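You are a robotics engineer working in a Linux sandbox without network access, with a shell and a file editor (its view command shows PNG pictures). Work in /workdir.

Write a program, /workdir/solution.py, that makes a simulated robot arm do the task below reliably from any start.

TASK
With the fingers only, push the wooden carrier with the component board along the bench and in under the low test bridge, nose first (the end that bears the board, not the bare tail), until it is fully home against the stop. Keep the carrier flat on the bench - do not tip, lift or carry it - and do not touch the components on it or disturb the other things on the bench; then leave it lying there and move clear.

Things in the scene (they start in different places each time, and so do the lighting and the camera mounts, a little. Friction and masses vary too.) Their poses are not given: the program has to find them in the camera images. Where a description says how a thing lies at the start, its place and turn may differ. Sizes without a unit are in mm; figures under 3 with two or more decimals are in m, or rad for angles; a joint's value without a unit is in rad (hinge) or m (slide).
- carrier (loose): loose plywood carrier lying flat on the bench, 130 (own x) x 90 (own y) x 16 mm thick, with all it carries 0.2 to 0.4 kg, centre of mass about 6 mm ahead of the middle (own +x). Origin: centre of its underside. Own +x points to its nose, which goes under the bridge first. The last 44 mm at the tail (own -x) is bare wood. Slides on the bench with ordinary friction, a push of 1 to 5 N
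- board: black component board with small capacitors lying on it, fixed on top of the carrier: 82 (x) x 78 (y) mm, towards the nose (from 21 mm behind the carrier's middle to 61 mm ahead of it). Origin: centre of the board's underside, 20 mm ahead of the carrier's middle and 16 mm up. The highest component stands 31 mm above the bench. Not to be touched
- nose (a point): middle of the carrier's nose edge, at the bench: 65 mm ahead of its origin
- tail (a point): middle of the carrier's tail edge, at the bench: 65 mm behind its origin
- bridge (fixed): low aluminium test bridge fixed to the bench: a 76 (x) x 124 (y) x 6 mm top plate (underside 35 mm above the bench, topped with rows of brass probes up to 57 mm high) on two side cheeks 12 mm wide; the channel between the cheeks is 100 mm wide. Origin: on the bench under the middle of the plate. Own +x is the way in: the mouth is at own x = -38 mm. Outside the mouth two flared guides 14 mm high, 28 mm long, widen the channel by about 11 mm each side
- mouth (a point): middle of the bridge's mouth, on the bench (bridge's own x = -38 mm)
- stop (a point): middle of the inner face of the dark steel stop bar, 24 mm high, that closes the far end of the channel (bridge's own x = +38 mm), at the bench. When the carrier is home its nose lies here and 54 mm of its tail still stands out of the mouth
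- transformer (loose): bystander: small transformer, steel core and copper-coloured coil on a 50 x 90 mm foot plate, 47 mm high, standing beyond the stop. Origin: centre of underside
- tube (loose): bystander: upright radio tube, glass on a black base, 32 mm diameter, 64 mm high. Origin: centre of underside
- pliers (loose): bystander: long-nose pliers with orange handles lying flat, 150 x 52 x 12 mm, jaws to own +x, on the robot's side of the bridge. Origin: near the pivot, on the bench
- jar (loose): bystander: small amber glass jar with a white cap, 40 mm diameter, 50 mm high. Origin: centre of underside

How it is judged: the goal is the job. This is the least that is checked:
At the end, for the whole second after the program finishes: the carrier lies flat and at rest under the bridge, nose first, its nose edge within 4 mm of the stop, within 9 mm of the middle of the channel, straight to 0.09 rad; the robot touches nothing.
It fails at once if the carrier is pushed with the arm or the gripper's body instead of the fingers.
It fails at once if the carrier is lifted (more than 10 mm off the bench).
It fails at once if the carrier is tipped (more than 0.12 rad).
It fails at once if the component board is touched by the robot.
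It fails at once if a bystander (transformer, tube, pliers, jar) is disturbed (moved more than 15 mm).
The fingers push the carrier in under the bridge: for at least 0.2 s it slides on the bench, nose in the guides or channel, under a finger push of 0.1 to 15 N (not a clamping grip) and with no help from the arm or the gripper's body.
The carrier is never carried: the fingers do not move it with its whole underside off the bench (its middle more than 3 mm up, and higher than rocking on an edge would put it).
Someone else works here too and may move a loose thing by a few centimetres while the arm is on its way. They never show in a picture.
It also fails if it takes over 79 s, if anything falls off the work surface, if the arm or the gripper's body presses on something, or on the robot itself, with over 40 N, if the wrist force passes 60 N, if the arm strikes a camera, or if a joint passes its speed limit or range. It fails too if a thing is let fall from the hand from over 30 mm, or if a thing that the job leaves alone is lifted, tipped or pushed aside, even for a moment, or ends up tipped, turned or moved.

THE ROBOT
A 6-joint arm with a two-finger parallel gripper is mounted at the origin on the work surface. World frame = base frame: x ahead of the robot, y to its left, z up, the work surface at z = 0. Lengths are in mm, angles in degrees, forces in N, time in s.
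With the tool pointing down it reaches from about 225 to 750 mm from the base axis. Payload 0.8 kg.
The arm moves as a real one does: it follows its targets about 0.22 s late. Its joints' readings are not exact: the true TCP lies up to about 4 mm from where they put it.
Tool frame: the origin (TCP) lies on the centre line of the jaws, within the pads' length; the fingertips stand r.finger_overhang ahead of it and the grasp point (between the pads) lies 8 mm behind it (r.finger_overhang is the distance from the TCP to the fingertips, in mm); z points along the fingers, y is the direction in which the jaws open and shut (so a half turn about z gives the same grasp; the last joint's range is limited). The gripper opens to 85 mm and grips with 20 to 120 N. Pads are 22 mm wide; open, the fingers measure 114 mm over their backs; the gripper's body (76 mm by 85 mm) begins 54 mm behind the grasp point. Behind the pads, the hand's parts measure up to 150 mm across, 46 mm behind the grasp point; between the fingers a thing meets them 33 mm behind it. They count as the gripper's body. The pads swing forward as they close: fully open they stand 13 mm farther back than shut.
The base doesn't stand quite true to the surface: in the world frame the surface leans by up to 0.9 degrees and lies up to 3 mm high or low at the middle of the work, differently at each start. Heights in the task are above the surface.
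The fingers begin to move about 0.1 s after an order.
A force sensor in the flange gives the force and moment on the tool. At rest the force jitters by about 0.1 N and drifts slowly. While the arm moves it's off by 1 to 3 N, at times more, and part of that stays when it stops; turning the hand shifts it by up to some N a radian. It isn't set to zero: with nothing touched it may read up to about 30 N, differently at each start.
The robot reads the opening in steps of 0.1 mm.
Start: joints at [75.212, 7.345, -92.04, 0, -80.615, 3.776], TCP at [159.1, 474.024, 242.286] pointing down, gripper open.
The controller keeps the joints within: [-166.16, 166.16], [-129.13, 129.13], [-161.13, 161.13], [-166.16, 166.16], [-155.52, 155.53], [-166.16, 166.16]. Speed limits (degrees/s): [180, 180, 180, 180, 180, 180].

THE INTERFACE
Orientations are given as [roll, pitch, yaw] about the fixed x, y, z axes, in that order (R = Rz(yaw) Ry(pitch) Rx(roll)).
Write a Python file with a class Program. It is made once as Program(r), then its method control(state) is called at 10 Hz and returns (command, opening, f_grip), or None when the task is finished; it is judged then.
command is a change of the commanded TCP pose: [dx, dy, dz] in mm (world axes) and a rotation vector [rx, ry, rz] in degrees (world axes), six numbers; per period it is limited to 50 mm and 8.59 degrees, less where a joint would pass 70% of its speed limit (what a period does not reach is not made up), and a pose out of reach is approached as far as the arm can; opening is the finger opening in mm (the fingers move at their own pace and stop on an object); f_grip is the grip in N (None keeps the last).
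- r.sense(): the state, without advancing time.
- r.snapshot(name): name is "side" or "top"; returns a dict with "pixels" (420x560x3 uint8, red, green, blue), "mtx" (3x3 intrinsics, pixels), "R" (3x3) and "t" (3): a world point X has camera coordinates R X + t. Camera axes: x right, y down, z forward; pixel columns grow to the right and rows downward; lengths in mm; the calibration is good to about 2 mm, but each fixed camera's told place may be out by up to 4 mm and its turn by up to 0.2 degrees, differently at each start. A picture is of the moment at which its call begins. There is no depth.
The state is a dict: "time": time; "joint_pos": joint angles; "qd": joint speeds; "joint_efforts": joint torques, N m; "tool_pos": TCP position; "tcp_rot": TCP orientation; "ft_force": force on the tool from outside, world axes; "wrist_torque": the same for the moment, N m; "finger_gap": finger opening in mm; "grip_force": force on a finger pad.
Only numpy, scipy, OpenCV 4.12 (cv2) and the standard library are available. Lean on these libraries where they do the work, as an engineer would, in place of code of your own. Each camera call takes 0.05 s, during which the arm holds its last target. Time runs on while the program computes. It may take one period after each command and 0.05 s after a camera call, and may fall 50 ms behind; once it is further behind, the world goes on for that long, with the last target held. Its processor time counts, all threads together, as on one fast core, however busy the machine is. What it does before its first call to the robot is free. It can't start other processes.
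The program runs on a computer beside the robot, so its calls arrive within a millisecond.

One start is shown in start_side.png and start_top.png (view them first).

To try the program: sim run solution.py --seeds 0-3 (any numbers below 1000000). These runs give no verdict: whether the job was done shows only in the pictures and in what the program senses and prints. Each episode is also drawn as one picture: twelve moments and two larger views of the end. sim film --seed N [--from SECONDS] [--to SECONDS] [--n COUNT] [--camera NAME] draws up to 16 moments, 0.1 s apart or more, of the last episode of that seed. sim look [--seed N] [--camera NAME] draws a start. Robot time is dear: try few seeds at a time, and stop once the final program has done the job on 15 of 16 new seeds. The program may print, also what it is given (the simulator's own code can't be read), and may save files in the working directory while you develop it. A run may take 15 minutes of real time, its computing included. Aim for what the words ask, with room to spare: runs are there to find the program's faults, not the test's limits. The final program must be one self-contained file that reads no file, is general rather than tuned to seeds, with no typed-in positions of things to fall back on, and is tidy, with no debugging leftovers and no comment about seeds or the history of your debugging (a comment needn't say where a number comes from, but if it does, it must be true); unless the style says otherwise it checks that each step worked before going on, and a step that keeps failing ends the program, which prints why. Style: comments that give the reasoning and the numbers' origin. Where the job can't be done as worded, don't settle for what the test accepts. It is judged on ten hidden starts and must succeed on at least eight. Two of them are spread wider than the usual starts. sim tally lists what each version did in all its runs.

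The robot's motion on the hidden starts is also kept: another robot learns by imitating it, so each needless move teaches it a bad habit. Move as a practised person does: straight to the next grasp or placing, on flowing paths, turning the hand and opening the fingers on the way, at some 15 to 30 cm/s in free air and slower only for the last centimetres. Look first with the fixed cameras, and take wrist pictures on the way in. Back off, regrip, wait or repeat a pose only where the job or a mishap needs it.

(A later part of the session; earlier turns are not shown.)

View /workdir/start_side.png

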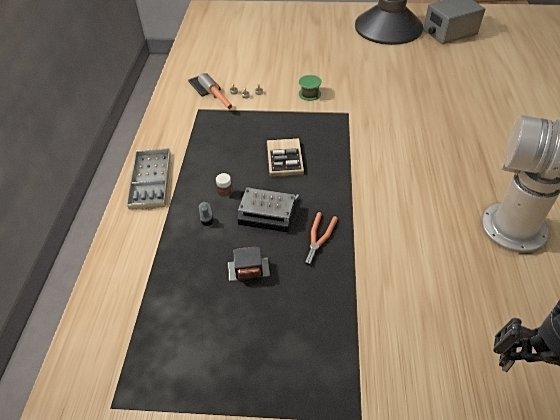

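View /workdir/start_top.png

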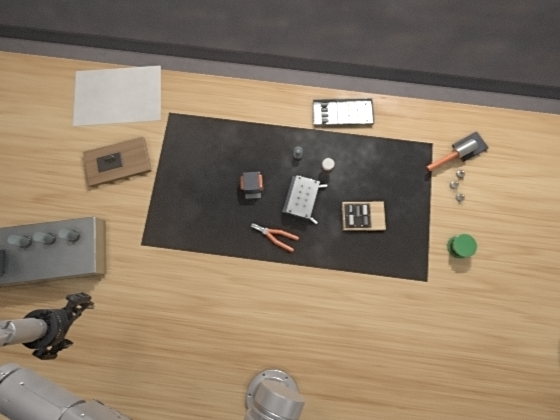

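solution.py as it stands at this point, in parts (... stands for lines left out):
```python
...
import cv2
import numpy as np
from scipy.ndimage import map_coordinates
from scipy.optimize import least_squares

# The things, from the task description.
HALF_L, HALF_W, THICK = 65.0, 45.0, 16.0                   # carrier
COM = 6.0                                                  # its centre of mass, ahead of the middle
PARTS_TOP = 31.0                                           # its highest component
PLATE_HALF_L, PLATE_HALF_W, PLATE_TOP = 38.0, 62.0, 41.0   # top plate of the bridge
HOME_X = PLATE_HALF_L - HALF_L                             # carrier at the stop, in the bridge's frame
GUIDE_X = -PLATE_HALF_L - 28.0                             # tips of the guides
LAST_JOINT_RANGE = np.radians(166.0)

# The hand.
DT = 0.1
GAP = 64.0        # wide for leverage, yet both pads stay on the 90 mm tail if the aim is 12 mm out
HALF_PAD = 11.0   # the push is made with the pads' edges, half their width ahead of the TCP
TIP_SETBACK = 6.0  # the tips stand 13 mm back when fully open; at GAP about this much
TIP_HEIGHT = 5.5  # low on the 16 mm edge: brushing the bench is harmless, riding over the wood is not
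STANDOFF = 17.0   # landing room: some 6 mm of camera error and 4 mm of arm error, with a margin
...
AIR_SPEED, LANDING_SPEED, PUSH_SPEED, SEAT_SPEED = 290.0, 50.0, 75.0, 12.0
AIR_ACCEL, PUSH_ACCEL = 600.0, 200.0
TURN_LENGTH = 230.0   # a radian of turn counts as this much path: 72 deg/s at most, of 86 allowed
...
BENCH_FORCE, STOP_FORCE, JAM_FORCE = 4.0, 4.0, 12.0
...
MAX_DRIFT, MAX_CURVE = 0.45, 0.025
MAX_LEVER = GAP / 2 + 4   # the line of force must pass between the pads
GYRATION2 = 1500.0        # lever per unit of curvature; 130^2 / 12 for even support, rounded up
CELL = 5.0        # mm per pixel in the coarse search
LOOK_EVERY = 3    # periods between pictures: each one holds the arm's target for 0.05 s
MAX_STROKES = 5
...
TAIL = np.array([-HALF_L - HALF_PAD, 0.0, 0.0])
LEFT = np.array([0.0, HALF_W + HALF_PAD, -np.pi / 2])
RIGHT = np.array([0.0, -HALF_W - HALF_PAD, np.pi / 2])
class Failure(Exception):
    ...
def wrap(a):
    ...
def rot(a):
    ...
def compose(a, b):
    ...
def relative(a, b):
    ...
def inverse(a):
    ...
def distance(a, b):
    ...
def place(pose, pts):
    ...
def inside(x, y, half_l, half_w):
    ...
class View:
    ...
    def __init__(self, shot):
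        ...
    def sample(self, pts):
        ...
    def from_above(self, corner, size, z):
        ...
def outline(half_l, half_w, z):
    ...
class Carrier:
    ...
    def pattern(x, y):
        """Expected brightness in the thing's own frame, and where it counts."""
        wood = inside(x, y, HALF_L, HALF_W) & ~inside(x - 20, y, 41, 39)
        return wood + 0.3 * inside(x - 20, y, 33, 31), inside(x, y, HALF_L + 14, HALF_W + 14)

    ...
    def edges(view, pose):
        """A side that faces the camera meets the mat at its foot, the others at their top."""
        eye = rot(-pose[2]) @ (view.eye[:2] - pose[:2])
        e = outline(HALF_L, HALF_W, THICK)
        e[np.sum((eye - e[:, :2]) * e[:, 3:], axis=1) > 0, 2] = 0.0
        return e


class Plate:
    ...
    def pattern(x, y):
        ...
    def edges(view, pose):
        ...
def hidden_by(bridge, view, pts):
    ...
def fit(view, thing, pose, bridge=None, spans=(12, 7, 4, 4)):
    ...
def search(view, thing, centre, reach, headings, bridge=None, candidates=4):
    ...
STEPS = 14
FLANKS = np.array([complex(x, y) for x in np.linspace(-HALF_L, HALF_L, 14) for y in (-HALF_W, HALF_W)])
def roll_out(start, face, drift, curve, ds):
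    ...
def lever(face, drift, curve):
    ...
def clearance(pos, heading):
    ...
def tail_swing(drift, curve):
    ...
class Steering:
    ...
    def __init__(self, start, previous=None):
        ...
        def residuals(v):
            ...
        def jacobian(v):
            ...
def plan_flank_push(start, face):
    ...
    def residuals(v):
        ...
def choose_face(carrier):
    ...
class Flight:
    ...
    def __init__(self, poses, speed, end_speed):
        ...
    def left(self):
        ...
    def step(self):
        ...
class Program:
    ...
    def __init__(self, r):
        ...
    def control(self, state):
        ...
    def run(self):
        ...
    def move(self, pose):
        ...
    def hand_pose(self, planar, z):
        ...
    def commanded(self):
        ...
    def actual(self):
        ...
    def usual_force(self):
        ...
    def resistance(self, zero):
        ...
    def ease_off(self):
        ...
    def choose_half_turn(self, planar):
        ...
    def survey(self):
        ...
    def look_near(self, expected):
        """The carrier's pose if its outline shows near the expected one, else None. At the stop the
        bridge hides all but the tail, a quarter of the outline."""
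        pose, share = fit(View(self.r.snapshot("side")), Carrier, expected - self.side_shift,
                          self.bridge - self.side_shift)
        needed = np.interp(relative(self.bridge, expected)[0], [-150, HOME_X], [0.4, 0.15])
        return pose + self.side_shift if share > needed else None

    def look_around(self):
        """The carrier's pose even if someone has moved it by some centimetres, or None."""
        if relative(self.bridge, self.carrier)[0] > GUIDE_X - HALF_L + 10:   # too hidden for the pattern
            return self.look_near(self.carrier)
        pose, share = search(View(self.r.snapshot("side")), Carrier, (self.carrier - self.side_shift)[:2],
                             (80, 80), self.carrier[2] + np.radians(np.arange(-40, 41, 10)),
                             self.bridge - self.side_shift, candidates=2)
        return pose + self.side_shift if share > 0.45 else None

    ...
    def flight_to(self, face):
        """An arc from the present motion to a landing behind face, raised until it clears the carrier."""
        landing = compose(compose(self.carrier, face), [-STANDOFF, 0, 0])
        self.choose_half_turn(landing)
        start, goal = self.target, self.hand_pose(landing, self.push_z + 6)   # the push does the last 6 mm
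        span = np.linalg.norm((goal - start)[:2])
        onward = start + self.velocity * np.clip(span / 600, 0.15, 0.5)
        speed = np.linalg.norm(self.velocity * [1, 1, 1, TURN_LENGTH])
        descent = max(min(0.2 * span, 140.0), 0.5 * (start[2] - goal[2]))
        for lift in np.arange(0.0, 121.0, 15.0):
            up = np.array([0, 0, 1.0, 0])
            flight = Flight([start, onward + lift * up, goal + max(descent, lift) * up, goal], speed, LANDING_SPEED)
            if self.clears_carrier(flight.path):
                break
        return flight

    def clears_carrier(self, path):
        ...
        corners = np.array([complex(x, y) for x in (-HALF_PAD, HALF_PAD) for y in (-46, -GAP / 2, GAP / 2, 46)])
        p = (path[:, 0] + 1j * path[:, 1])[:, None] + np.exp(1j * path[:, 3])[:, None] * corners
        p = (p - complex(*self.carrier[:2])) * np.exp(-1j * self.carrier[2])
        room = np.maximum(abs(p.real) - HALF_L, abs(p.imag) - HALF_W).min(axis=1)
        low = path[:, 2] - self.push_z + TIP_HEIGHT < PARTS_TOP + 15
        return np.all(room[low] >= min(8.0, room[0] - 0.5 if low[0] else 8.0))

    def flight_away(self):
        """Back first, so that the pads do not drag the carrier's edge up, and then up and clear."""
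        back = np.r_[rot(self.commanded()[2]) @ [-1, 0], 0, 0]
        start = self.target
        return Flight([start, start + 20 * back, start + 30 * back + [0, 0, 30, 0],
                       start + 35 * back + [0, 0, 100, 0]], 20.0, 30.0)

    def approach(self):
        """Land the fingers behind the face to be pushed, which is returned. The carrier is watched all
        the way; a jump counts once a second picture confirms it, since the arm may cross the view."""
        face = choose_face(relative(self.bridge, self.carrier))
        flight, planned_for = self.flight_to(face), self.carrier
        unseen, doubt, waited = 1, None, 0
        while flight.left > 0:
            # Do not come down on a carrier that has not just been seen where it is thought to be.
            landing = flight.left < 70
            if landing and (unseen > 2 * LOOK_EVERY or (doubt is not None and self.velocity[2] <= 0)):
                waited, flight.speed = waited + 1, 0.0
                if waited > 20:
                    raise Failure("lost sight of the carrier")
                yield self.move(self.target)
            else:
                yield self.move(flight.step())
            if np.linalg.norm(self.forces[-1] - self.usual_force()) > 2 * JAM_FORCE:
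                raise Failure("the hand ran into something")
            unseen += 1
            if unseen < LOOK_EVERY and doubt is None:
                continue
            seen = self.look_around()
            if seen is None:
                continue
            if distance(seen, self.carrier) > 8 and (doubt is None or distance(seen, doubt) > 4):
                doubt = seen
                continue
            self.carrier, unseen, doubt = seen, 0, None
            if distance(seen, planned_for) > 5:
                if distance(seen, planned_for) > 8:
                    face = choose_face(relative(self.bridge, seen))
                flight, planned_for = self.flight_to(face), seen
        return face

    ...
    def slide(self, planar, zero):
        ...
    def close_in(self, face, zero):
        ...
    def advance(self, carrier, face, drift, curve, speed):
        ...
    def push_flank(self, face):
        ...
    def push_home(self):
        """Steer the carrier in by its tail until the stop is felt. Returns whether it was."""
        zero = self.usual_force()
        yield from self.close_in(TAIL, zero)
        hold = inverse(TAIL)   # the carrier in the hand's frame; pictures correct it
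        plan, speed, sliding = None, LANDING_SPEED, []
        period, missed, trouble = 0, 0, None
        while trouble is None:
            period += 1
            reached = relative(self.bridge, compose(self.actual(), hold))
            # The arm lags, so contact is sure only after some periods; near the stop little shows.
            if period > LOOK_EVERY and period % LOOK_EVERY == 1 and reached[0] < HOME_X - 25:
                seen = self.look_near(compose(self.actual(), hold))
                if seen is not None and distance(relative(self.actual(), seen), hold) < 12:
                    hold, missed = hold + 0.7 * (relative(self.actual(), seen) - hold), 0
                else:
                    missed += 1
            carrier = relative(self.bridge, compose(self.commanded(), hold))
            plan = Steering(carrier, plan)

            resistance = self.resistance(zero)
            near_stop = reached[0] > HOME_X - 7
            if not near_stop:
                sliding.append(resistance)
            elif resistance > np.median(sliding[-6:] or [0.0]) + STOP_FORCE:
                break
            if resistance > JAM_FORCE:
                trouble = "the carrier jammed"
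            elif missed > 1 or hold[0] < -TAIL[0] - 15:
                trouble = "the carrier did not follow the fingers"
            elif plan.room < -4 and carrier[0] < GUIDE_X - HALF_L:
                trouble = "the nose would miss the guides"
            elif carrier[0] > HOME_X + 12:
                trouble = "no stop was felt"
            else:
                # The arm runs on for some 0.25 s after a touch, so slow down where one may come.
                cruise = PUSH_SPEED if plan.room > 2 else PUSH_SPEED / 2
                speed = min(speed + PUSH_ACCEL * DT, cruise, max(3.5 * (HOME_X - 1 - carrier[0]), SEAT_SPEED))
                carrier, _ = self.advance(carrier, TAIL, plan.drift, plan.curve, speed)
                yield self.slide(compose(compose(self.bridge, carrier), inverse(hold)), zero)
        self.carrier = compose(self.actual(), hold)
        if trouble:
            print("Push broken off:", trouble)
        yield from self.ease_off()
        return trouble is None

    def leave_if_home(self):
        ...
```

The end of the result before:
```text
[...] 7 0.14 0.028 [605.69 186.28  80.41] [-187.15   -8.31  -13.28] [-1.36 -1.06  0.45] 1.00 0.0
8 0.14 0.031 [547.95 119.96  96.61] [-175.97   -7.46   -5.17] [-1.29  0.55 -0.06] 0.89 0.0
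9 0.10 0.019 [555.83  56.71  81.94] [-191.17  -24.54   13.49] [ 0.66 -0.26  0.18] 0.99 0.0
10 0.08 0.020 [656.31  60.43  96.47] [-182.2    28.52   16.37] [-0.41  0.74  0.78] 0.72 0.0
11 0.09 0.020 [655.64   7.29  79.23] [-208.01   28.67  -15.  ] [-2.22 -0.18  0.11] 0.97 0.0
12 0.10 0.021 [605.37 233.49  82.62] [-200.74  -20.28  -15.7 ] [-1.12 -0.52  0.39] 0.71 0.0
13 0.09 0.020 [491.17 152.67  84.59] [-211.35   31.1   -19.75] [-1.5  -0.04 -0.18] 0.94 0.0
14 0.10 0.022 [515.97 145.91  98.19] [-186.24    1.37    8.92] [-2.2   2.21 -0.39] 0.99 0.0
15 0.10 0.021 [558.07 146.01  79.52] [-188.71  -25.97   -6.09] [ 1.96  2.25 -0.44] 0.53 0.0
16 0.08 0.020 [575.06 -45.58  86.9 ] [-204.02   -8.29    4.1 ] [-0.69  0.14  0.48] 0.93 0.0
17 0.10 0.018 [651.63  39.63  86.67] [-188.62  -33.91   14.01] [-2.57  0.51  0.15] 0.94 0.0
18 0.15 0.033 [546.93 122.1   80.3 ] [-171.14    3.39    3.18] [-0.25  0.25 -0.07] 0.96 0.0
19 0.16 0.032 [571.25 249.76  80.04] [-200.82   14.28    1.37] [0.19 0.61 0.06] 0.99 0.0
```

```bash
cd /workdir; sim run dbg.py --seeds 0-3
```

```text
seed 0: ran (10.26 s, 0.06 s of it while the program computed)
  peaks (forces smoothed over 0.04 s; joint_speed as a share of its limit): {'wrist_N': 7.77, 'joint_speed': 0.24}
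  printed:
    bridge [629.   86.2  78.9] rel [-178.6   29.     8.8] shift [4.2 0.4]
    landed t=4.1 face 0.0 half 0.0 rel [-177.7   29.7    9.1] room 4.5
    The carrier is home.
    final [-26.6   0.2   0.2] z 10.5 cpu 0.19 0.05 q6 102 miss 0
    hold [76.6 -0.3 -0.2] [76.9 -0.1 -0.4] [77.5 -0.1 -0.2] [77.4 -0.2 -0.1] [77.1 -0.2  0.1] [76.8 -0.2  0.1]
seed 1: ran (10.4 s)
  peaks (forces smoothed over 0.04 s; joint_speed as a share of its limit): {'wrist_N': 9.06, 'joint_speed': 0.24}
  printed:
    bridge [591.   93.8 100.5] rel [-199.6   -4.5   -4. ] shift [-1.9  2.8]
    landed t=4.3 face 0.0 half 0.0 rel [-201.3   -3.6   -3.9] room 4.9
    The carrier is home.
    final [-27.6   0.3   0.3] z 10.5 cpu 0.14 0.04 q6 110 miss 0
    hold [80.   0.  -0.2] [80.  -0.2 -0. ] [80.6 -0.3 -0.1] [80.7 -0.4 -0.3] [80.6 -0.4  0. ] [80.2 -0.2  0.4] [80.2  0.   0.6]
seed 2: ran (9.85 s)
  peaks (forces smoothed over 0.04 s; joint_speed as a share of its limit): {'wrist_N': 9.74, 'joint_speed': 0.24}
  printed:
    bridge [568.   93.1  80.4] rel [-188.4   14.9  -17.8] shift [-1.  -3.7]
    landed t=3.7 face 0.0 half 0.0 rel [-186.3   14.9  -17.7] room 4.9
    The carrier is home.
    final [-26.4   0.4   0.2] z 10.5 cpu 0.18 0.04 q6 86 miss 0
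    hold [80.4 -0.2 -0.6] [79.8 -0.4 -0.3] [80.5 -0.9 -0.3] [79.8 -1.6  0.1] [79.3 -1.7  0.1] [78.9 -1.7 -0. ]
seed 3: ran (10.55 s)
  peaks (forces smoothed over 0.04 s; joint_speed as a share of its limit): {'wrist_N': 7.01, 'joint_speed': 0.23}
  printed:
    bridge [552.6  99.6  91.5] rel [-209.8   -7.9  -13.4] shift [ 0.5 -2.2]
    landed t=4.2 face 0.0 half 0.0 rel [-211.9   -6.8  -13.9] room 4.8
    The carrier is home.
    final [-27.5  -0.5  -0.2] z 10.5 cpu 0.13 0.04 q6 103 miss 0
    hold [72.7  0.1 -0.6] [72.7  0.5 -0.4] [72.7  1.3 -0.3] [72.6  1.6 -0.2] [72.5  1.6 -0.3] [72.7  1.5 -0.3] [73.2  1.  -0.4] [73.3  0.6 -0.8]
seed 0 drawn, picture: /workdir/pics/film_29_0.png
seed 1 drawn, picture: /workdir/pics/film_29_1.png
seed 2 drawn, picture: /workdir/pics/film_29_2.png
seed 3 drawn, picture: /workdir/pics/film_29_3.png
4 run
```

View /workdir/pics/film_29_0.png

```bash
cd /workdir; cat > pl.py <<'E'
import pickle,sys,numpy as np
np.set_printoptions(precision=1,suppress=True,linewidth=200)
from solution import *
d=pickle.load(open(sys.argv[1],'rb'));L=d['log'];B=d['bridge']
for (a,_),(s,t) in zip(L,L[1:]):
    h=relative(B,np.r_[s['tool_pos'][:2],np.radians(s['tcp_rot'][2])])
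    print('%.2f'%s['time'],np.r_[h[:2],s['tool_pos'][2],np.degrees(h[2])],'v %.0f'%(np.linalg.norm(s['tool_pos']-a['tool_pos'])/(s['time']-a['time'])),s['ft_force']-L[0][0]['ft_force'])
E
python3 pl.py data/r_629_86.pkl
```

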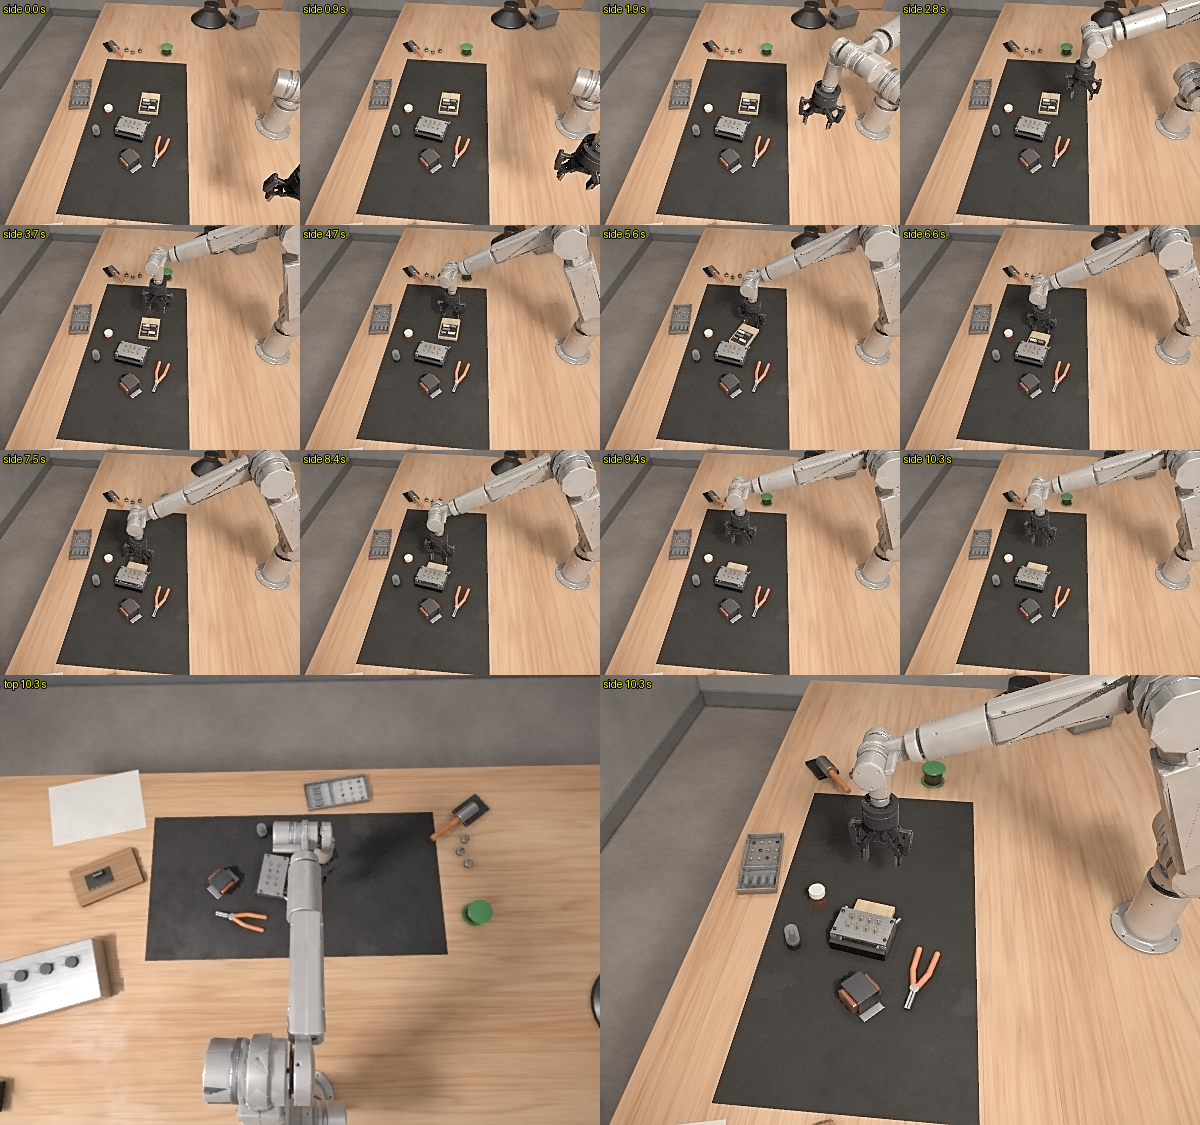

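```text
0.26 [290.5 535.7 242.4  -7.5] v 1 [-0.   0.2 -0.2]
0.36 [290.2 535.6 244.5  -7.5] v 21 [-0.4  0.4 -0.4]
0.51 [287.8 533.3 253.2  -7.3] v 62 [-0.7  0.7 -0.6]
0.61 [283.6 529.1 259.8  -7.2] v 89 [-0.8  0.8 -0.1]
0.71 [275.2 520.5 267.2  -6.9] v 141 [-1.6  0.7  0.2]
0.86 [255.5 501.9 275.1  -6.5] v 188 [-0.1 -0.7 -0. ]
0.96 [241.1 488.  277.6  -6. ] v 202 [-1.3  0.4 -0.3]
1.06 [223.2 471.1 278.4  -5.5] v 246 [-0.8  1.2  0.1]
1.21 [195.6 445.8 277.2  -4.8] v 250 [ 0.1  1.  -0.3]
1.31 [178.8 430.4 275.2  -4.2] v 229 [-2.1  1.2 -0.4]
1.41 [160.3 413.  272.   -3.7] v 256 [-0.9  1.5 -0.4]
1.56 [132.7 387.6 266.2  -3. ] v 253 [-1.5  0.8  0. ]
1.66 [116.2 372.2 262.2  -2.4] v 229 [-0.8  0.9  0.3]
1.76 [ 97.9 355.1 257.2  -1.9] v 256 [-1.2  1.1 -0.8]
1.91 [ 70.7 330.1 248.9  -1.2] v 253 [-0.6  0.1 -0.1]
2.01 [ 54.3 314.8 244.   -0.6] v 229 [-1.   0.3  0.2]
2.11 [ 36.3 297.8 238.1  -0.1] v 254 [-1.1  1.   0.1]
2.26 [  9.4 273.1 228.    0.6] v 253 [-0.9  0.8  0.4]
2.36 [ -6.9 258.2 221.6   1.1] v 230 [-1.8  1.1 -0.2]
2.46 [-25.  241.9 213.5   1.7] v 256 [-1.5  0.7 -0.5]
2.61 [-51.5 217.6 201.7   2.3] v 253 [-1.2  0.1 -0.3]
2.71 [-67.6 202.8 194.5   2.9] v 229 [-1.6  1.2 -0.7]
2.81 [-85.  186.2 186.1   3.4] v 255 [-1.3  0.5 -0.3]
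2.96 [-111.1  162.2  172.3    4. ] v 254 [-1.7  0.5  0.4]
3.06 [-126.9  147.8  163.9    4.6] v 229 [-1.1  0.8  0.8]
3.16 [-143.9  131.5  154.1    5.1] v 255 [-1.9  0.6 -0.4]
3.31 [-169.4  108.2  137.8    5.7] v 255 [-0.9 -0.5 -0.4]
3.41 [-184.5   94.4  127.6    6.2] v 229 [-2.7  0.4  0.4]
3.51 [-200.8   78.8  115.4    6.7] v 256 [-1.1  0.9 -0.5]
3.66 [-224.6   57.1   94.7    7.3] v 255 [-2.1 -0.2 -0.5]
3.76 [-237.9   44.9   81.2    7.7] v 225 [-1.3  0.1  1. ]
3.86 [-250.2   33.5   65.7    8.1] v 228 [-1.4 -0.   0.1]
4.01 [-263.    22.7   43.7    8.4] v 184 [-1.6  0.6 -0.4]
4.11 [-267.1   18.8   33.4    8.5] v 118 [-1.3 -0.2  0.3]
4.21 [-268.8   16.7   25.2    8.6] v 86 [-1.2 -0.1  0. ]
4.31 [-268.4   15.8   19.7    8.7] v 56 [-1.8 -0.2 -0.7]
4.41 [-265.6   15.1   16.1    8.8] v 46 [-2.1  0.3 -0.1]
4.51 [-261.1   16.    13.3    8.9] v 53 [-1.7 -0.4 -0.1]
4.61 [-256.2   17.1   11.5    8.8] v 54 [-1.9  0.1 -0.1]
4.71 [-251.4   19.3   10.5    7.6] v 53 [-2.  -2.1  1.7]
4.81 [-246.    22.4   10.4    5.2] v 62 [-1.7 -1.8  1. ]
4.96 [-237.9   27.8   10.5    0.9] v 65 [-1.4 -1.3  1.1]
5.06 [-232.9   30.9   10.5   -2. ] v 59 [-0.8 -1.9  0.6]
5.16 [-227.    33.9   10.4   -5.1] v 66 [-2.  -2.   0.2]
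5.31 [-217.8   37.1   10.4   -8.9] v 65 [-0.1 -1.8  0.3]
5.41 [-212.    37.9   10.5  -10.8] v 58 [-0.9 -1.2  0.8]
5.51 [-205.6   37.7   10.5  -12. ] v 64 [-0.8 -1.9  0.8]
5.66 [-196.1   35.    10.5  -12.7] v 66 [-0.1 -1.1  0.6]
5.76 [-190.8   32.5   10.6  -12.5] v 59 [-0.7 -1.3  0.6]
5.86 [-185.1   28.9   10.6  -11.7] v 67 [-0.4 -1.5  0.9]
6.01 [-176.9   22.9   10.6   -9.6] v 67 [-0.7 -0.6  1.1]
6.11 [-172.3   19.4   10.6   -8.1] v 58 [-1.1 -1.2  1.3]
6.21 [-167.    15.4   10.6   -6.5] v 67 [-1.4 -1.9  1.2]
6.36 [-158.7    9.8   10.5   -4.2] v 67 [-1.1 -1.5  1.1]
6.46 [-153.5    7.    10.5   -3. ] v 58 [-1.5 -1.5  0.9]
6.56 [-147.5    4.3   10.6   -1.8] v 66 [-2.3 -2.2  0.9]
6.71 [-138.     1.5   10.5   -0.7] v 66 [-0.6 -1.1  1.3]
6.81 [-132.2    0.7   10.5   -0.3] v 58 [-1.3 -1.9  1.1]
6.91 [-125.8    0.3   10.6   -0.1] v 64 [-1.7 -1.1  1.8]
7.01 [-119.8    0.2   10.5   -0. ] v 60 [-1.3 -1.5  1. ]
7.11 [-115.1    0.3   10.5   -0. ] v 47 [-1.5 -0.8  1.4]
7.21 [-111.8    0.3   10.5   -0. ] v 33 [-1.2 -1.   1.1]
7.31 [-109.6    0.3   10.5   -0.1] v 22 [-0.9 -1.6  1. ]
7.41 [-107.9    0.3   10.5   -0.1] v 16 [-1.3 -1.5  1.3]
7.51 [-106.6    0.3   10.5   -0.1] v 14 [-1.  -1.2  1.1]
7.61 [-105.3    0.3   10.5   -0.1] v 13 [-0.9 -1.3  1.1]
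7.71 [-104.     0.3   10.5   -0.1] v 13 [-1.  -1.   1.1]
7.81 [-102.9    0.2   10.5   -0.1] v 11 [-0.8 -4.6  1. ]
7.91 [-102.8    0.2   10.5   -0.1] v 0 [-1.7 -6.4  1.7]
8.01 [-102.8    0.2   10.6   -0.1] v 1 [-2.2 -7.2  2.2]
8.11 [-102.9    0.2   10.5   -0.1] v 1 [-0.7 -2.   1.2]
8.21 [-104.7    0.4   10.7   -0. ] v 18 [-1.5  0.9  0.1]
8.31 [-110.9    0.5   13.9   -0. ] v 70 [-1.2  0.4 -0.6]
8.46 [-121.9    0.5   26.9   -0.1] v 113 [-0.8  0.3 -0.4]
8.56 [-127.6    1.2   39.2   -0.1] v 136 [-1.2 -0.1 -1. ]
8.66 [-132.2    0.6   57.2   -0.1] v 186 [-1.  -1.2 -1.3]
8.76 [-135.4   -0.1   75.6   -0.1] v 187 [ 0.4  0.4 -0.2]
8.86 [-137.4   -0.3   90.4   -0.1] v 149 [-1.2  0.1 -0.5]
8.96 [-138.6   -0.2  100.    -0.1] v 97 [-1.2 -0.6 -0.1]
```

```bash
cd /workdir; cat > v3.py <<'E'
from solution import *
import pickle,glob
class R:
    finger_overhang=11
    def __init__(s,d):s.d=d
    def sense(s):return s.d['state']
    def snapshot(s,n):return s.d[n]
F=sorted(glob.glob('data/g_*'));ims=[]
for i in (15,12,10,2,0,8):
    p=Program(R(pickle.load(open(F[i],'rb'))));p.survey();c=p.look_around()-p.side_shift
    v=View(p.r.d['side']);pr=lambda X:(lambda h:h[:,:2]/h[:,2:])(X@v.projection[:,:3].T+v.projection[:,3])
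    o=pr(np.array([[c[0],c[1],10]]))[0].astype(int)-35
    im=cv2.resize(p.r.d['side']['pixels'][o[1]:o[1]+70,o[0]:o[0]+70],None,fx=8,fy=8,interpolation=cv2.INTER_CUBIC)
    for q in pr(place(c,Carrier.edges(v,c))): cv2.circle(im,tuple(((q-o+.5)*8).astype(int)),1,(0,255,0),-1)
    ims.append(im)
cv2.imwrite('a.png',np.vstack([np.hstack(ims[:3]),np.hstack(ims[3:])])[...,::-1])
E
python3 v3.py
```

View /workdir/a.png

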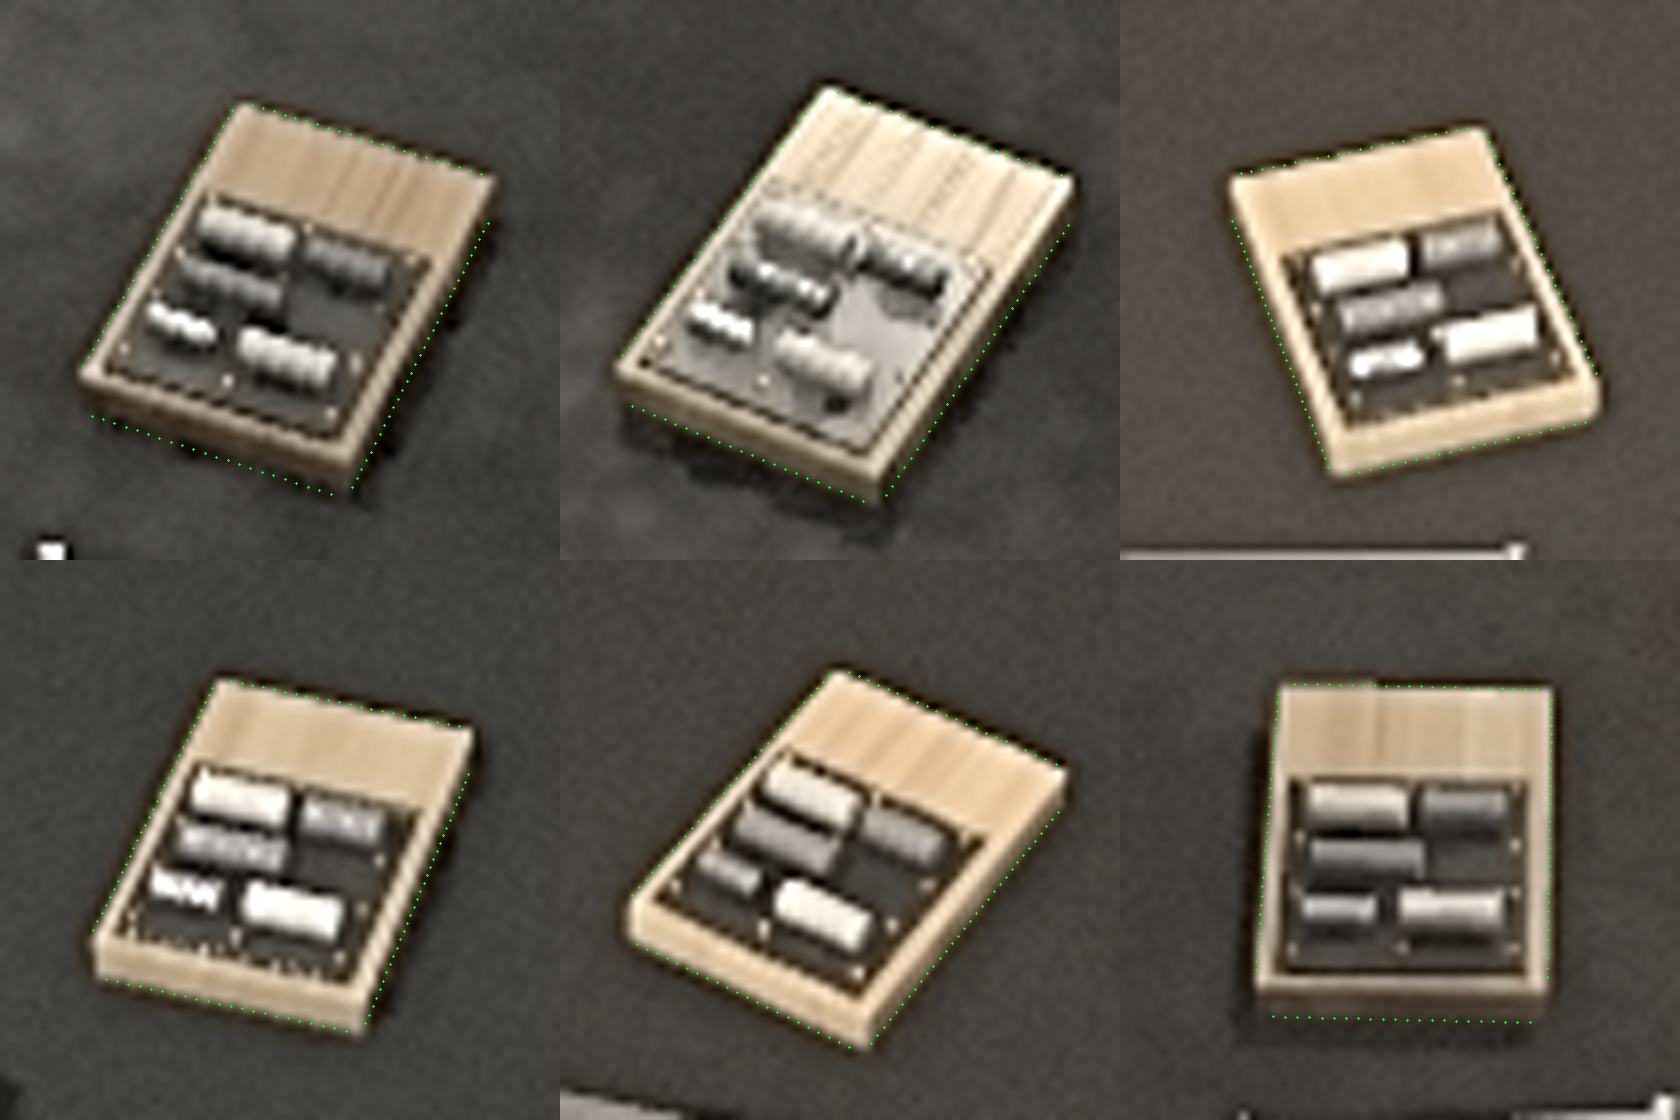

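```bash
cd /workdir; cat > t2.py <<'E'
from solution import *
import solution,pickle,glob
np.set_printoptions(precision=2,suppress=True,linewidth=200,legacy='1.25')
D=np.array([1,1,180/np.pi])
class R:
    finger_overhang=11
    def __init__(s,d):s.d=d
    def sense(s):return s.d['state']
    def snapshot(s,n):return s.d[n]
G=[pickle.load(open(f,'rb')) for f in sorted(glob.glob('data/g_*'))]
for both in (0,1):
  for z in (0,1,2,3,4):
    def edges(view,pose):
        eye = rot(-pose[2]) @ (view.eye[:2] - pose[:2]);e = outline(HALF_L, HALF_W, THICK)
        m=np.sum((eye - e[:, :2]) * e[:, 3:], axis=1) > 0;t=e[m].copy();e[m,2]=z
        return np.r_[e,t] if both else e
    Carrier.edges=staticmethod(edges);o=[];S=[]
    for d in G:
        p=Program(R(d));p.survey();c=p.look_around()
        if c is None: continue
        v=View(d['side']);S.append(fit(v,Carrier,c-p.side_shift)[1]*len(edges(v,c))/108);o.append(relative(p.carrier,c)*D)
    print(both,z,len(o),np.mean(o,0),np.std(o,0),np.mean(S).round(2),np.sort(S)[:4])
E
OMP_NUM_THREADS=1 python3 t2.py
```

```text
0 0 20 [-0.59  0.43  0.07] [1.4  0.78 0.32] 0.9 [0.53 0.71 0.72 0.74]
0 1 20 [-0.17  0.37  0.08] [1.35 0.73 0.32] 0.92 [0.57 0.71 0.76 0.77]
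0 2 20 [0.25 0.31 0.08] [1.33 0.69 0.32] 0.92 [0.65 0.71 0.81 0.82]
0 3 20 [0.53 0.25 0.07] [1.51 0.68 0.3 ] 0.92 [0.69 0.71 0.81 0.83]
0 4 20 [0.87 0.19 0.08] [1.69 0.7  0.27] 0.9 [0.68 0.69 0.8  0.81]
1 0 20 [-0.25  0.18  0.1 ] [1.66 0.64 0.28] 1.2 [0.94 1.02 1.06 1.06]
1 1 20 [0.08 0.13 0.11] [1.62 0.62 0.29] 1.26 [0.91 1.05 1.09 1.12]
1 2 20 [0.5  0.09 0.1 ] [1.41 0.61 0.3 ] 1.27 [0.92 1.08 1.12 1.18]
1 3 20 [0.83 0.04 0.09] [1.35 0.61 0.31] 1.26 [0.94 1.08 1.14 1.15]
1 4 20 [ 0.92 -0.02  0.06] [1.72 0.62 0.29] 1.24 [0.8  1.06 1.07 1.07]
```

```bash
cd /workdir; python3 - <<'E'
s=open('solution.py').read()
def rep(a,b):
    global s
    assert s.count(a)==1,a
    s=s.replace(a,b)
rep('''"""A side that faces the camera meets the mat at its foot, the others at their top."""''',
'''"""A side that faces the camera meets the mat at its foot (pictures fit best with that 2 mm
        up), the others at their top."""''')
rep("> 0, 2] = 0.0","> 0, 2] = 2.0")
a=s.index("        descent = max(min");b=s.index("    def flight_away")
s=s[:a]+'''        # Coming down with a forward slant lets the landing flow into the push.
        slant = np.r_[rot(landing[2]) @ [-0.3, 0], 1, 0]
        descent = max(min(0.2 * span, 140.0), 0.5 * (start[2] - goal[2]))
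        climb = np.array([0, 0, np.clip((100 - start[2]) / 60, 0, 1), 0])   # only a low hand need rise
        for lift in np.arange(0.0, 121.0, 15.0):
            flight = Flight([start, onward + lift * climb, goal + max(descent, lift) * slant, goal],
                            speed, LANDING_SPEED)
            if self.clears_carrier(flight.path):
                break
        return flight

    def clears_carrier(self, path):
        """Whether the fingers, wherever they are less than 15 mm above the wood or the components,
        keep 8 mm aside from them, or at least come no closer than they start."""
        corners = np.array([complex(x, y) for x in (-HALF_PAD, HALF_PAD) for y in (-46, -GAP / 2, GAP / 2, 46)])
        p = (path[:, 0] + 1j * path[:, 1])[:, None] + np.exp(1j * path[:, 3])[:, None] * corners
        p = (p - complex(*self.carrier[:2])) * np.exp(-1j * self.carrier[2])
        tips = path[:, 2] - self.push_z + TIP_HEIGHT
        for middle, half_l, half_w, top in ((0, HALF_L, HALF_W, THICK), (*BOARD, PARTS_TOP)):
            room = np.maximum(abs(p.real - middle) - half_l, abs(p.imag) - half_w).min(axis=1)
            low = tips < top + 15
            if np.any(room[low] < (min(8.0, room[0] - 0.5) if low[0] else 8.0)):
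                return False
        return True

'''+s[b:]
rep('''PARTS_TOP = 31.0                                           # its highest component
''','''BOARD = (20.0, 41.0, 39.0)                                 # the board's middle, half length, half width
PARTS_TOP = 31.0                                           # its highest component
''')
rep('''        wood = inside(x, y, HALF_L, HALF_W) & ~inside(x - 20, y, 41, 39)
        return wood + 0.3 * inside(x - 20, y, 33, 31), inside''','''        middle, half_l, half_w = BOARD
        wood = inside(x, y, HALF_L, HALF_W) & ~inside(x - middle, y, half_l, half_w)
        parts = inside(x - middle, y, half_l - 8, half_w - 8)
        return wood + 0.3 * parts, inside''')
rep('''        unseen, doubt, waited = 1, None, 0
        while flight.left > 0:''','''        unseen, doubt, waited = LOOK_EVERY, None, 0
        while flight.left > 0 or doubt is not None:''')
rep('''            landing = flight.left < 70
            if landing and (unseen > 2 * LOOK_EVERY or (doubt is not None and self.velocity[2] <= 0)):''',
'''            landing = flight.left < 50 and self.velocity[2] <= 0
            if landing and (unseen > 2 * LOOK_EVERY or doubt is not None):''')
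rep("if share > 0.45 else","if share > 0.4 else")
rep("[0.4, 0.15]","[0.35, 0.15]")
rep('''            if period > LOOK_EVERY and period % LOOK_EVERY == 1 and reached[0] < HOME_X - 25:''',
'''            due = missed or (period > LOOK_EVERY and period % LOOK_EVERY == 1)
            if due and reached[0] < HOME_X - 25:''')
rep("elif missed > 1 or hold[0] < -TAIL[0] - 15:","elif missed > 2:")
open('solution.py','w').write(s)
E
cat solution.py dbg_tail.py > dbg.py
cat dbg.py - > dbgB.py <<'E'
# harness: spoil the start with a real push away from the axis, then let the program do its job
_cf,_pf=choose_face,plan_flank_push
SP={'on':True}
def choose_face(c):
    if SP['on']: return RIGHT if c[1]>0 else LEFT
    return _cf(c)
def plan_flank_push(c,f):
    if SP['on']:
        SP['on']=False;sg=np.sign(c[1]);L=max(55-abs(c[1]),25)
        return L,-0.4*sg,np.clip((0.25*sg-c[2])/L,-.015,.015)
    p=_pf(c,f);print('flank plan',p*[1,1,1000]);return p
E
cat dbg.py - > dbgA.py <<'E'
# harness: believe a wrong pose until late in the flight, as if someone had then moved the carrier
P2=Program
class Program(P2):
    def survey(s):
        super().survey();k=int(s.bridge[0])
        s.fake=compose(s.carrier,[[-30,20,-10,25][k%4],[15,-25,30,20][k%4],.12]);s.carrier=s.fake;s.zt=[150,60,90,45][k%4];print('fake',k%4,s.zt)
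    def look_around(s):
        p=super().look_around() if s.target[2]<s.zt or s.fake is None else s.fake
        if p is not s.fake: s.fake=None
        return p
E
sim run dbgB.py --seeds 0,2,6; sim run dbgA.py --seeds 0,1,3
```

```text
seed 0: ran (16.95 s)
  peaks (forces smoothed over 0.04 s; joint_speed as a share of its limit): {'wrist_N': 8.0, 'joint_speed': 0.39}
  printed:
    bridge [629.   86.2  78.9] rel [-178.7   29.2    8.7] shift [4.2 0.4]
      look (3.0, 'around', None) [531.8  59.4 138.3]
    landed t=4.1 face 90.00662952534756 half 3.141592653589793 rel [-176.7   29.9    9.1] room 4.5
    landed t=7.0 face -90.00662952534756 half 0.0 rel [-172.6   53.6   13.6] room -8.0
    flank plan [50.7 -0.2 -5.6]
    landed t=11.0 face 0.0 half 0.0 rel [-176.9    4.3   -1.6] room 5.0
    The carrier is home.
    final [-26.6   0.1   0.2] z 10.5 cpu 0.16 0.04 q6 91 miss 0
    hold [77.8 -0.1 -0.1] [77.5 -0.2 -0.2] [77.3 -0.4 -0.3] [77.2 -0.4 -0. ] [76.9 -0.4  0.1] [76.7 -0.5  0.1]
seed 2: ran (17.75 s)
  peaks (forces smoothed over 0.04 s; joint_speed as a share of its limit): {'wrist_N': 9.66, 'joint_speed': 0.38}
  printed:
    bridge [568.   93.1  80.4] rel [-188.3   15.   -17.8] shift [-1.  -3.7]
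    landed t=4.3 face 90.00662952534756 half 3.141592653589793 rel [-185.4   14.8  -17.7] room 4.8
      look (6.3, 'around', array([-171.1,   44.4,   13.3])) [546.3 -60.9  10.7]
    landed t=8.1 face -90.00662952534756 half 0.0 rel [-171.    44.5   13.1] room -1.8
    flank plan [42.  -0.3 -6.3]
    landed t=11.8 face 0.0 half 0.0 rel [-175.7   -3.2   -1.6] room 4.9
    The carrier is home.
    final [-26.5   0.2  -0. ] z 10.5 cpu 0.15 0.06 q6 93 miss 0
    hold [80.2  0.7 -0.1] [79.9  0.5 -0.1] [79.7  0.5 -0. ] [79.3  0.5  0. ] [79.   0.7  0.1]
seed 6: ran (11.85 s, 0.05 s of it while the program computed)
  peaks (forces smoothed over 0.04 s; joint_speed as a share of its limit): {'wrist_N': 54.05, 'joint_speed': 0.18}
  printed:
    bridge [489.8 138.5  87.5] rel [-171.     9.9   -7.3] shift [-1.2 -0. ]
      look (3.05, 'around', array([-180.9,   12.2,   -7.5])) [486.1  53.1 116.7]
    landed t=3.9 face 90.00662952534756 half 3.141592653589793 rel [-171.5   11.    -7.5] room 4.9
      look (5.85, 'around', None) [485.1  -5.2  10.6]
      look (6.0, 'around', None) [487.5  -5.6  16. ]
      look (6.5, 'around', None) [469.3 -10.3  76.2]
      look (6.65, 'around', None) [448.5 -14.   93.4]
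    landed t=7.7 face -90.00662952534756 half 0.0 rel [-156.9   57.1   13.5] room -29.8
    flank plan [55.3 -0.4 -4.6]
    landed t=8.7 face -90.00662952534756 half 0.0 rel [-157.3   54.4   12.3] room -25.1
    flank plan [52.8 -0.4 -4.4]
    Giving up: the hand ran into something
    final [-157.2   54.4   12.3] z 11.5 cpu 0.13 0.04 q6 10 miss 0
    hold
seed 0 drawn, picture: /workdir/pics/film_32_0.png
seed 2 drawn, picture: /workdir/pics/film_32_2.png
seed 6 drawn, picture: /workdir/pics/film_32_6.png
3 run
seed 0: ran (10.25 s)
  peaks (forces smoothed over 0.04 s; joint_speed as a share of its limit): {'wrist_N': 8.03, 'joint_speed': 0.26}
  printed:
    bridge [629.   86.2  78.9] rel [-178.7   29.2    8.7] shift [4.2 0.4]
    fake 1 60
      look (3.2, 'around', array([-176.7,   30. ,    9.1])) [ 579.3 -138.7   66.9]
      look (3.35, 'around', array([-176.7,   30. ,    9.1])) [ 590.4 -152.8   45.9]
    landed t=4.0 face 0.0 half 0.0 rel [-176.7   30.     9.1] room 4.5
    The carrier is home.
    final [-26.6   0.2   0.2] z 10.5 cpu 0.11 0.05 q6 106 miss 0
    hold [77.6 -0.3 -0.2] [77.5 -0.  -0.1] [77.5  0.1 -0.3] [77.2 -0.  -0.4] [77.1 -0.2 -0.2] [76.8 -0.4 -0.2]
seed 1: ran (10.3 s)
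  peaks (forces smoothed over 0.04 s; joint_speed as a share of its limit): {'wrist_N': 8.91, 'joint_speed': 0.28}
  printed:
    bridge [591.   93.8 100.5] rel [-199.5   -4.3   -4. ] shift [-1.9  2.8]
    fake 2 90
      look (3.2, 'around', array([-200.2,   -3.7,   -3.9])) [ 580.9 -150.6   93.3]
      look (3.35, 'around', array([-200.2,   -3.7,   -3.9])) [ 599.7 -177.4   73.9]
    landed t=4.0 face 0.0 half 0.0 rel [-200.2   -3.7   -3.9] room 4.9
    The carrier is home.
    final [-27.5   0.2   0.5] z 10.5 cpu 0.09 0.04 q6 117 miss 0
    hold [81.1 -0.4 -0.2] [81.2 -0.7 -0.1] [80.5 -0.7 -0.1] [80.6 -0.8 -0.2] [80.5 -0.8  0.1] [80.2 -0.6  0.4] [80.1 -0.5  0.5]
seed 3: ran (10.2 s)
  peaks (forces smoothed over 0.04 s; joint_speed as a share of its limit): {'wrist_N': 7.35, 'joint_speed': 0.27}
  printed:
    bridge [552.6  99.6  91.5] rel [-209.7   -7.6  -13.4] shift [ 0.5 -2.2]
    fake 0 150
      look (2.3, 'around', array([-210.9,   -7.2,  -13.9])) [393.1  20.  161.6]
      look (2.45, 'around', array([-210.9,   -7.2,  -13.8])) [410.8 -14.5 152.4]
    landed t=3.8 face 0.0 half 0.0 rel [-210.9   -7.2  -13.9] room 4.8
    The carrier is home.
    final [-27.4  -0.4  -0.2] z 10.5 cpu 0.10 0.04 q6 104 miss 0
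    hold [73.8 -0.1 -0.5] [73.9  0.4 -0.3] [73.8  1.  -0.2] [72.6  1.4 -0.2] [72.8  1.3 -0.2] [73.8  1.3 -0.2] [73.   0.9 -0.2] [73.1  0.3 -0.8]
seed 0 drawn, picture: /workdir/pics/film_35_0.png
seed 1 drawn, picture: /workdir/pics/film_35_1.png
seed 3 drawn, picture: /workdir/pics/film_35_3.png
3 run
```

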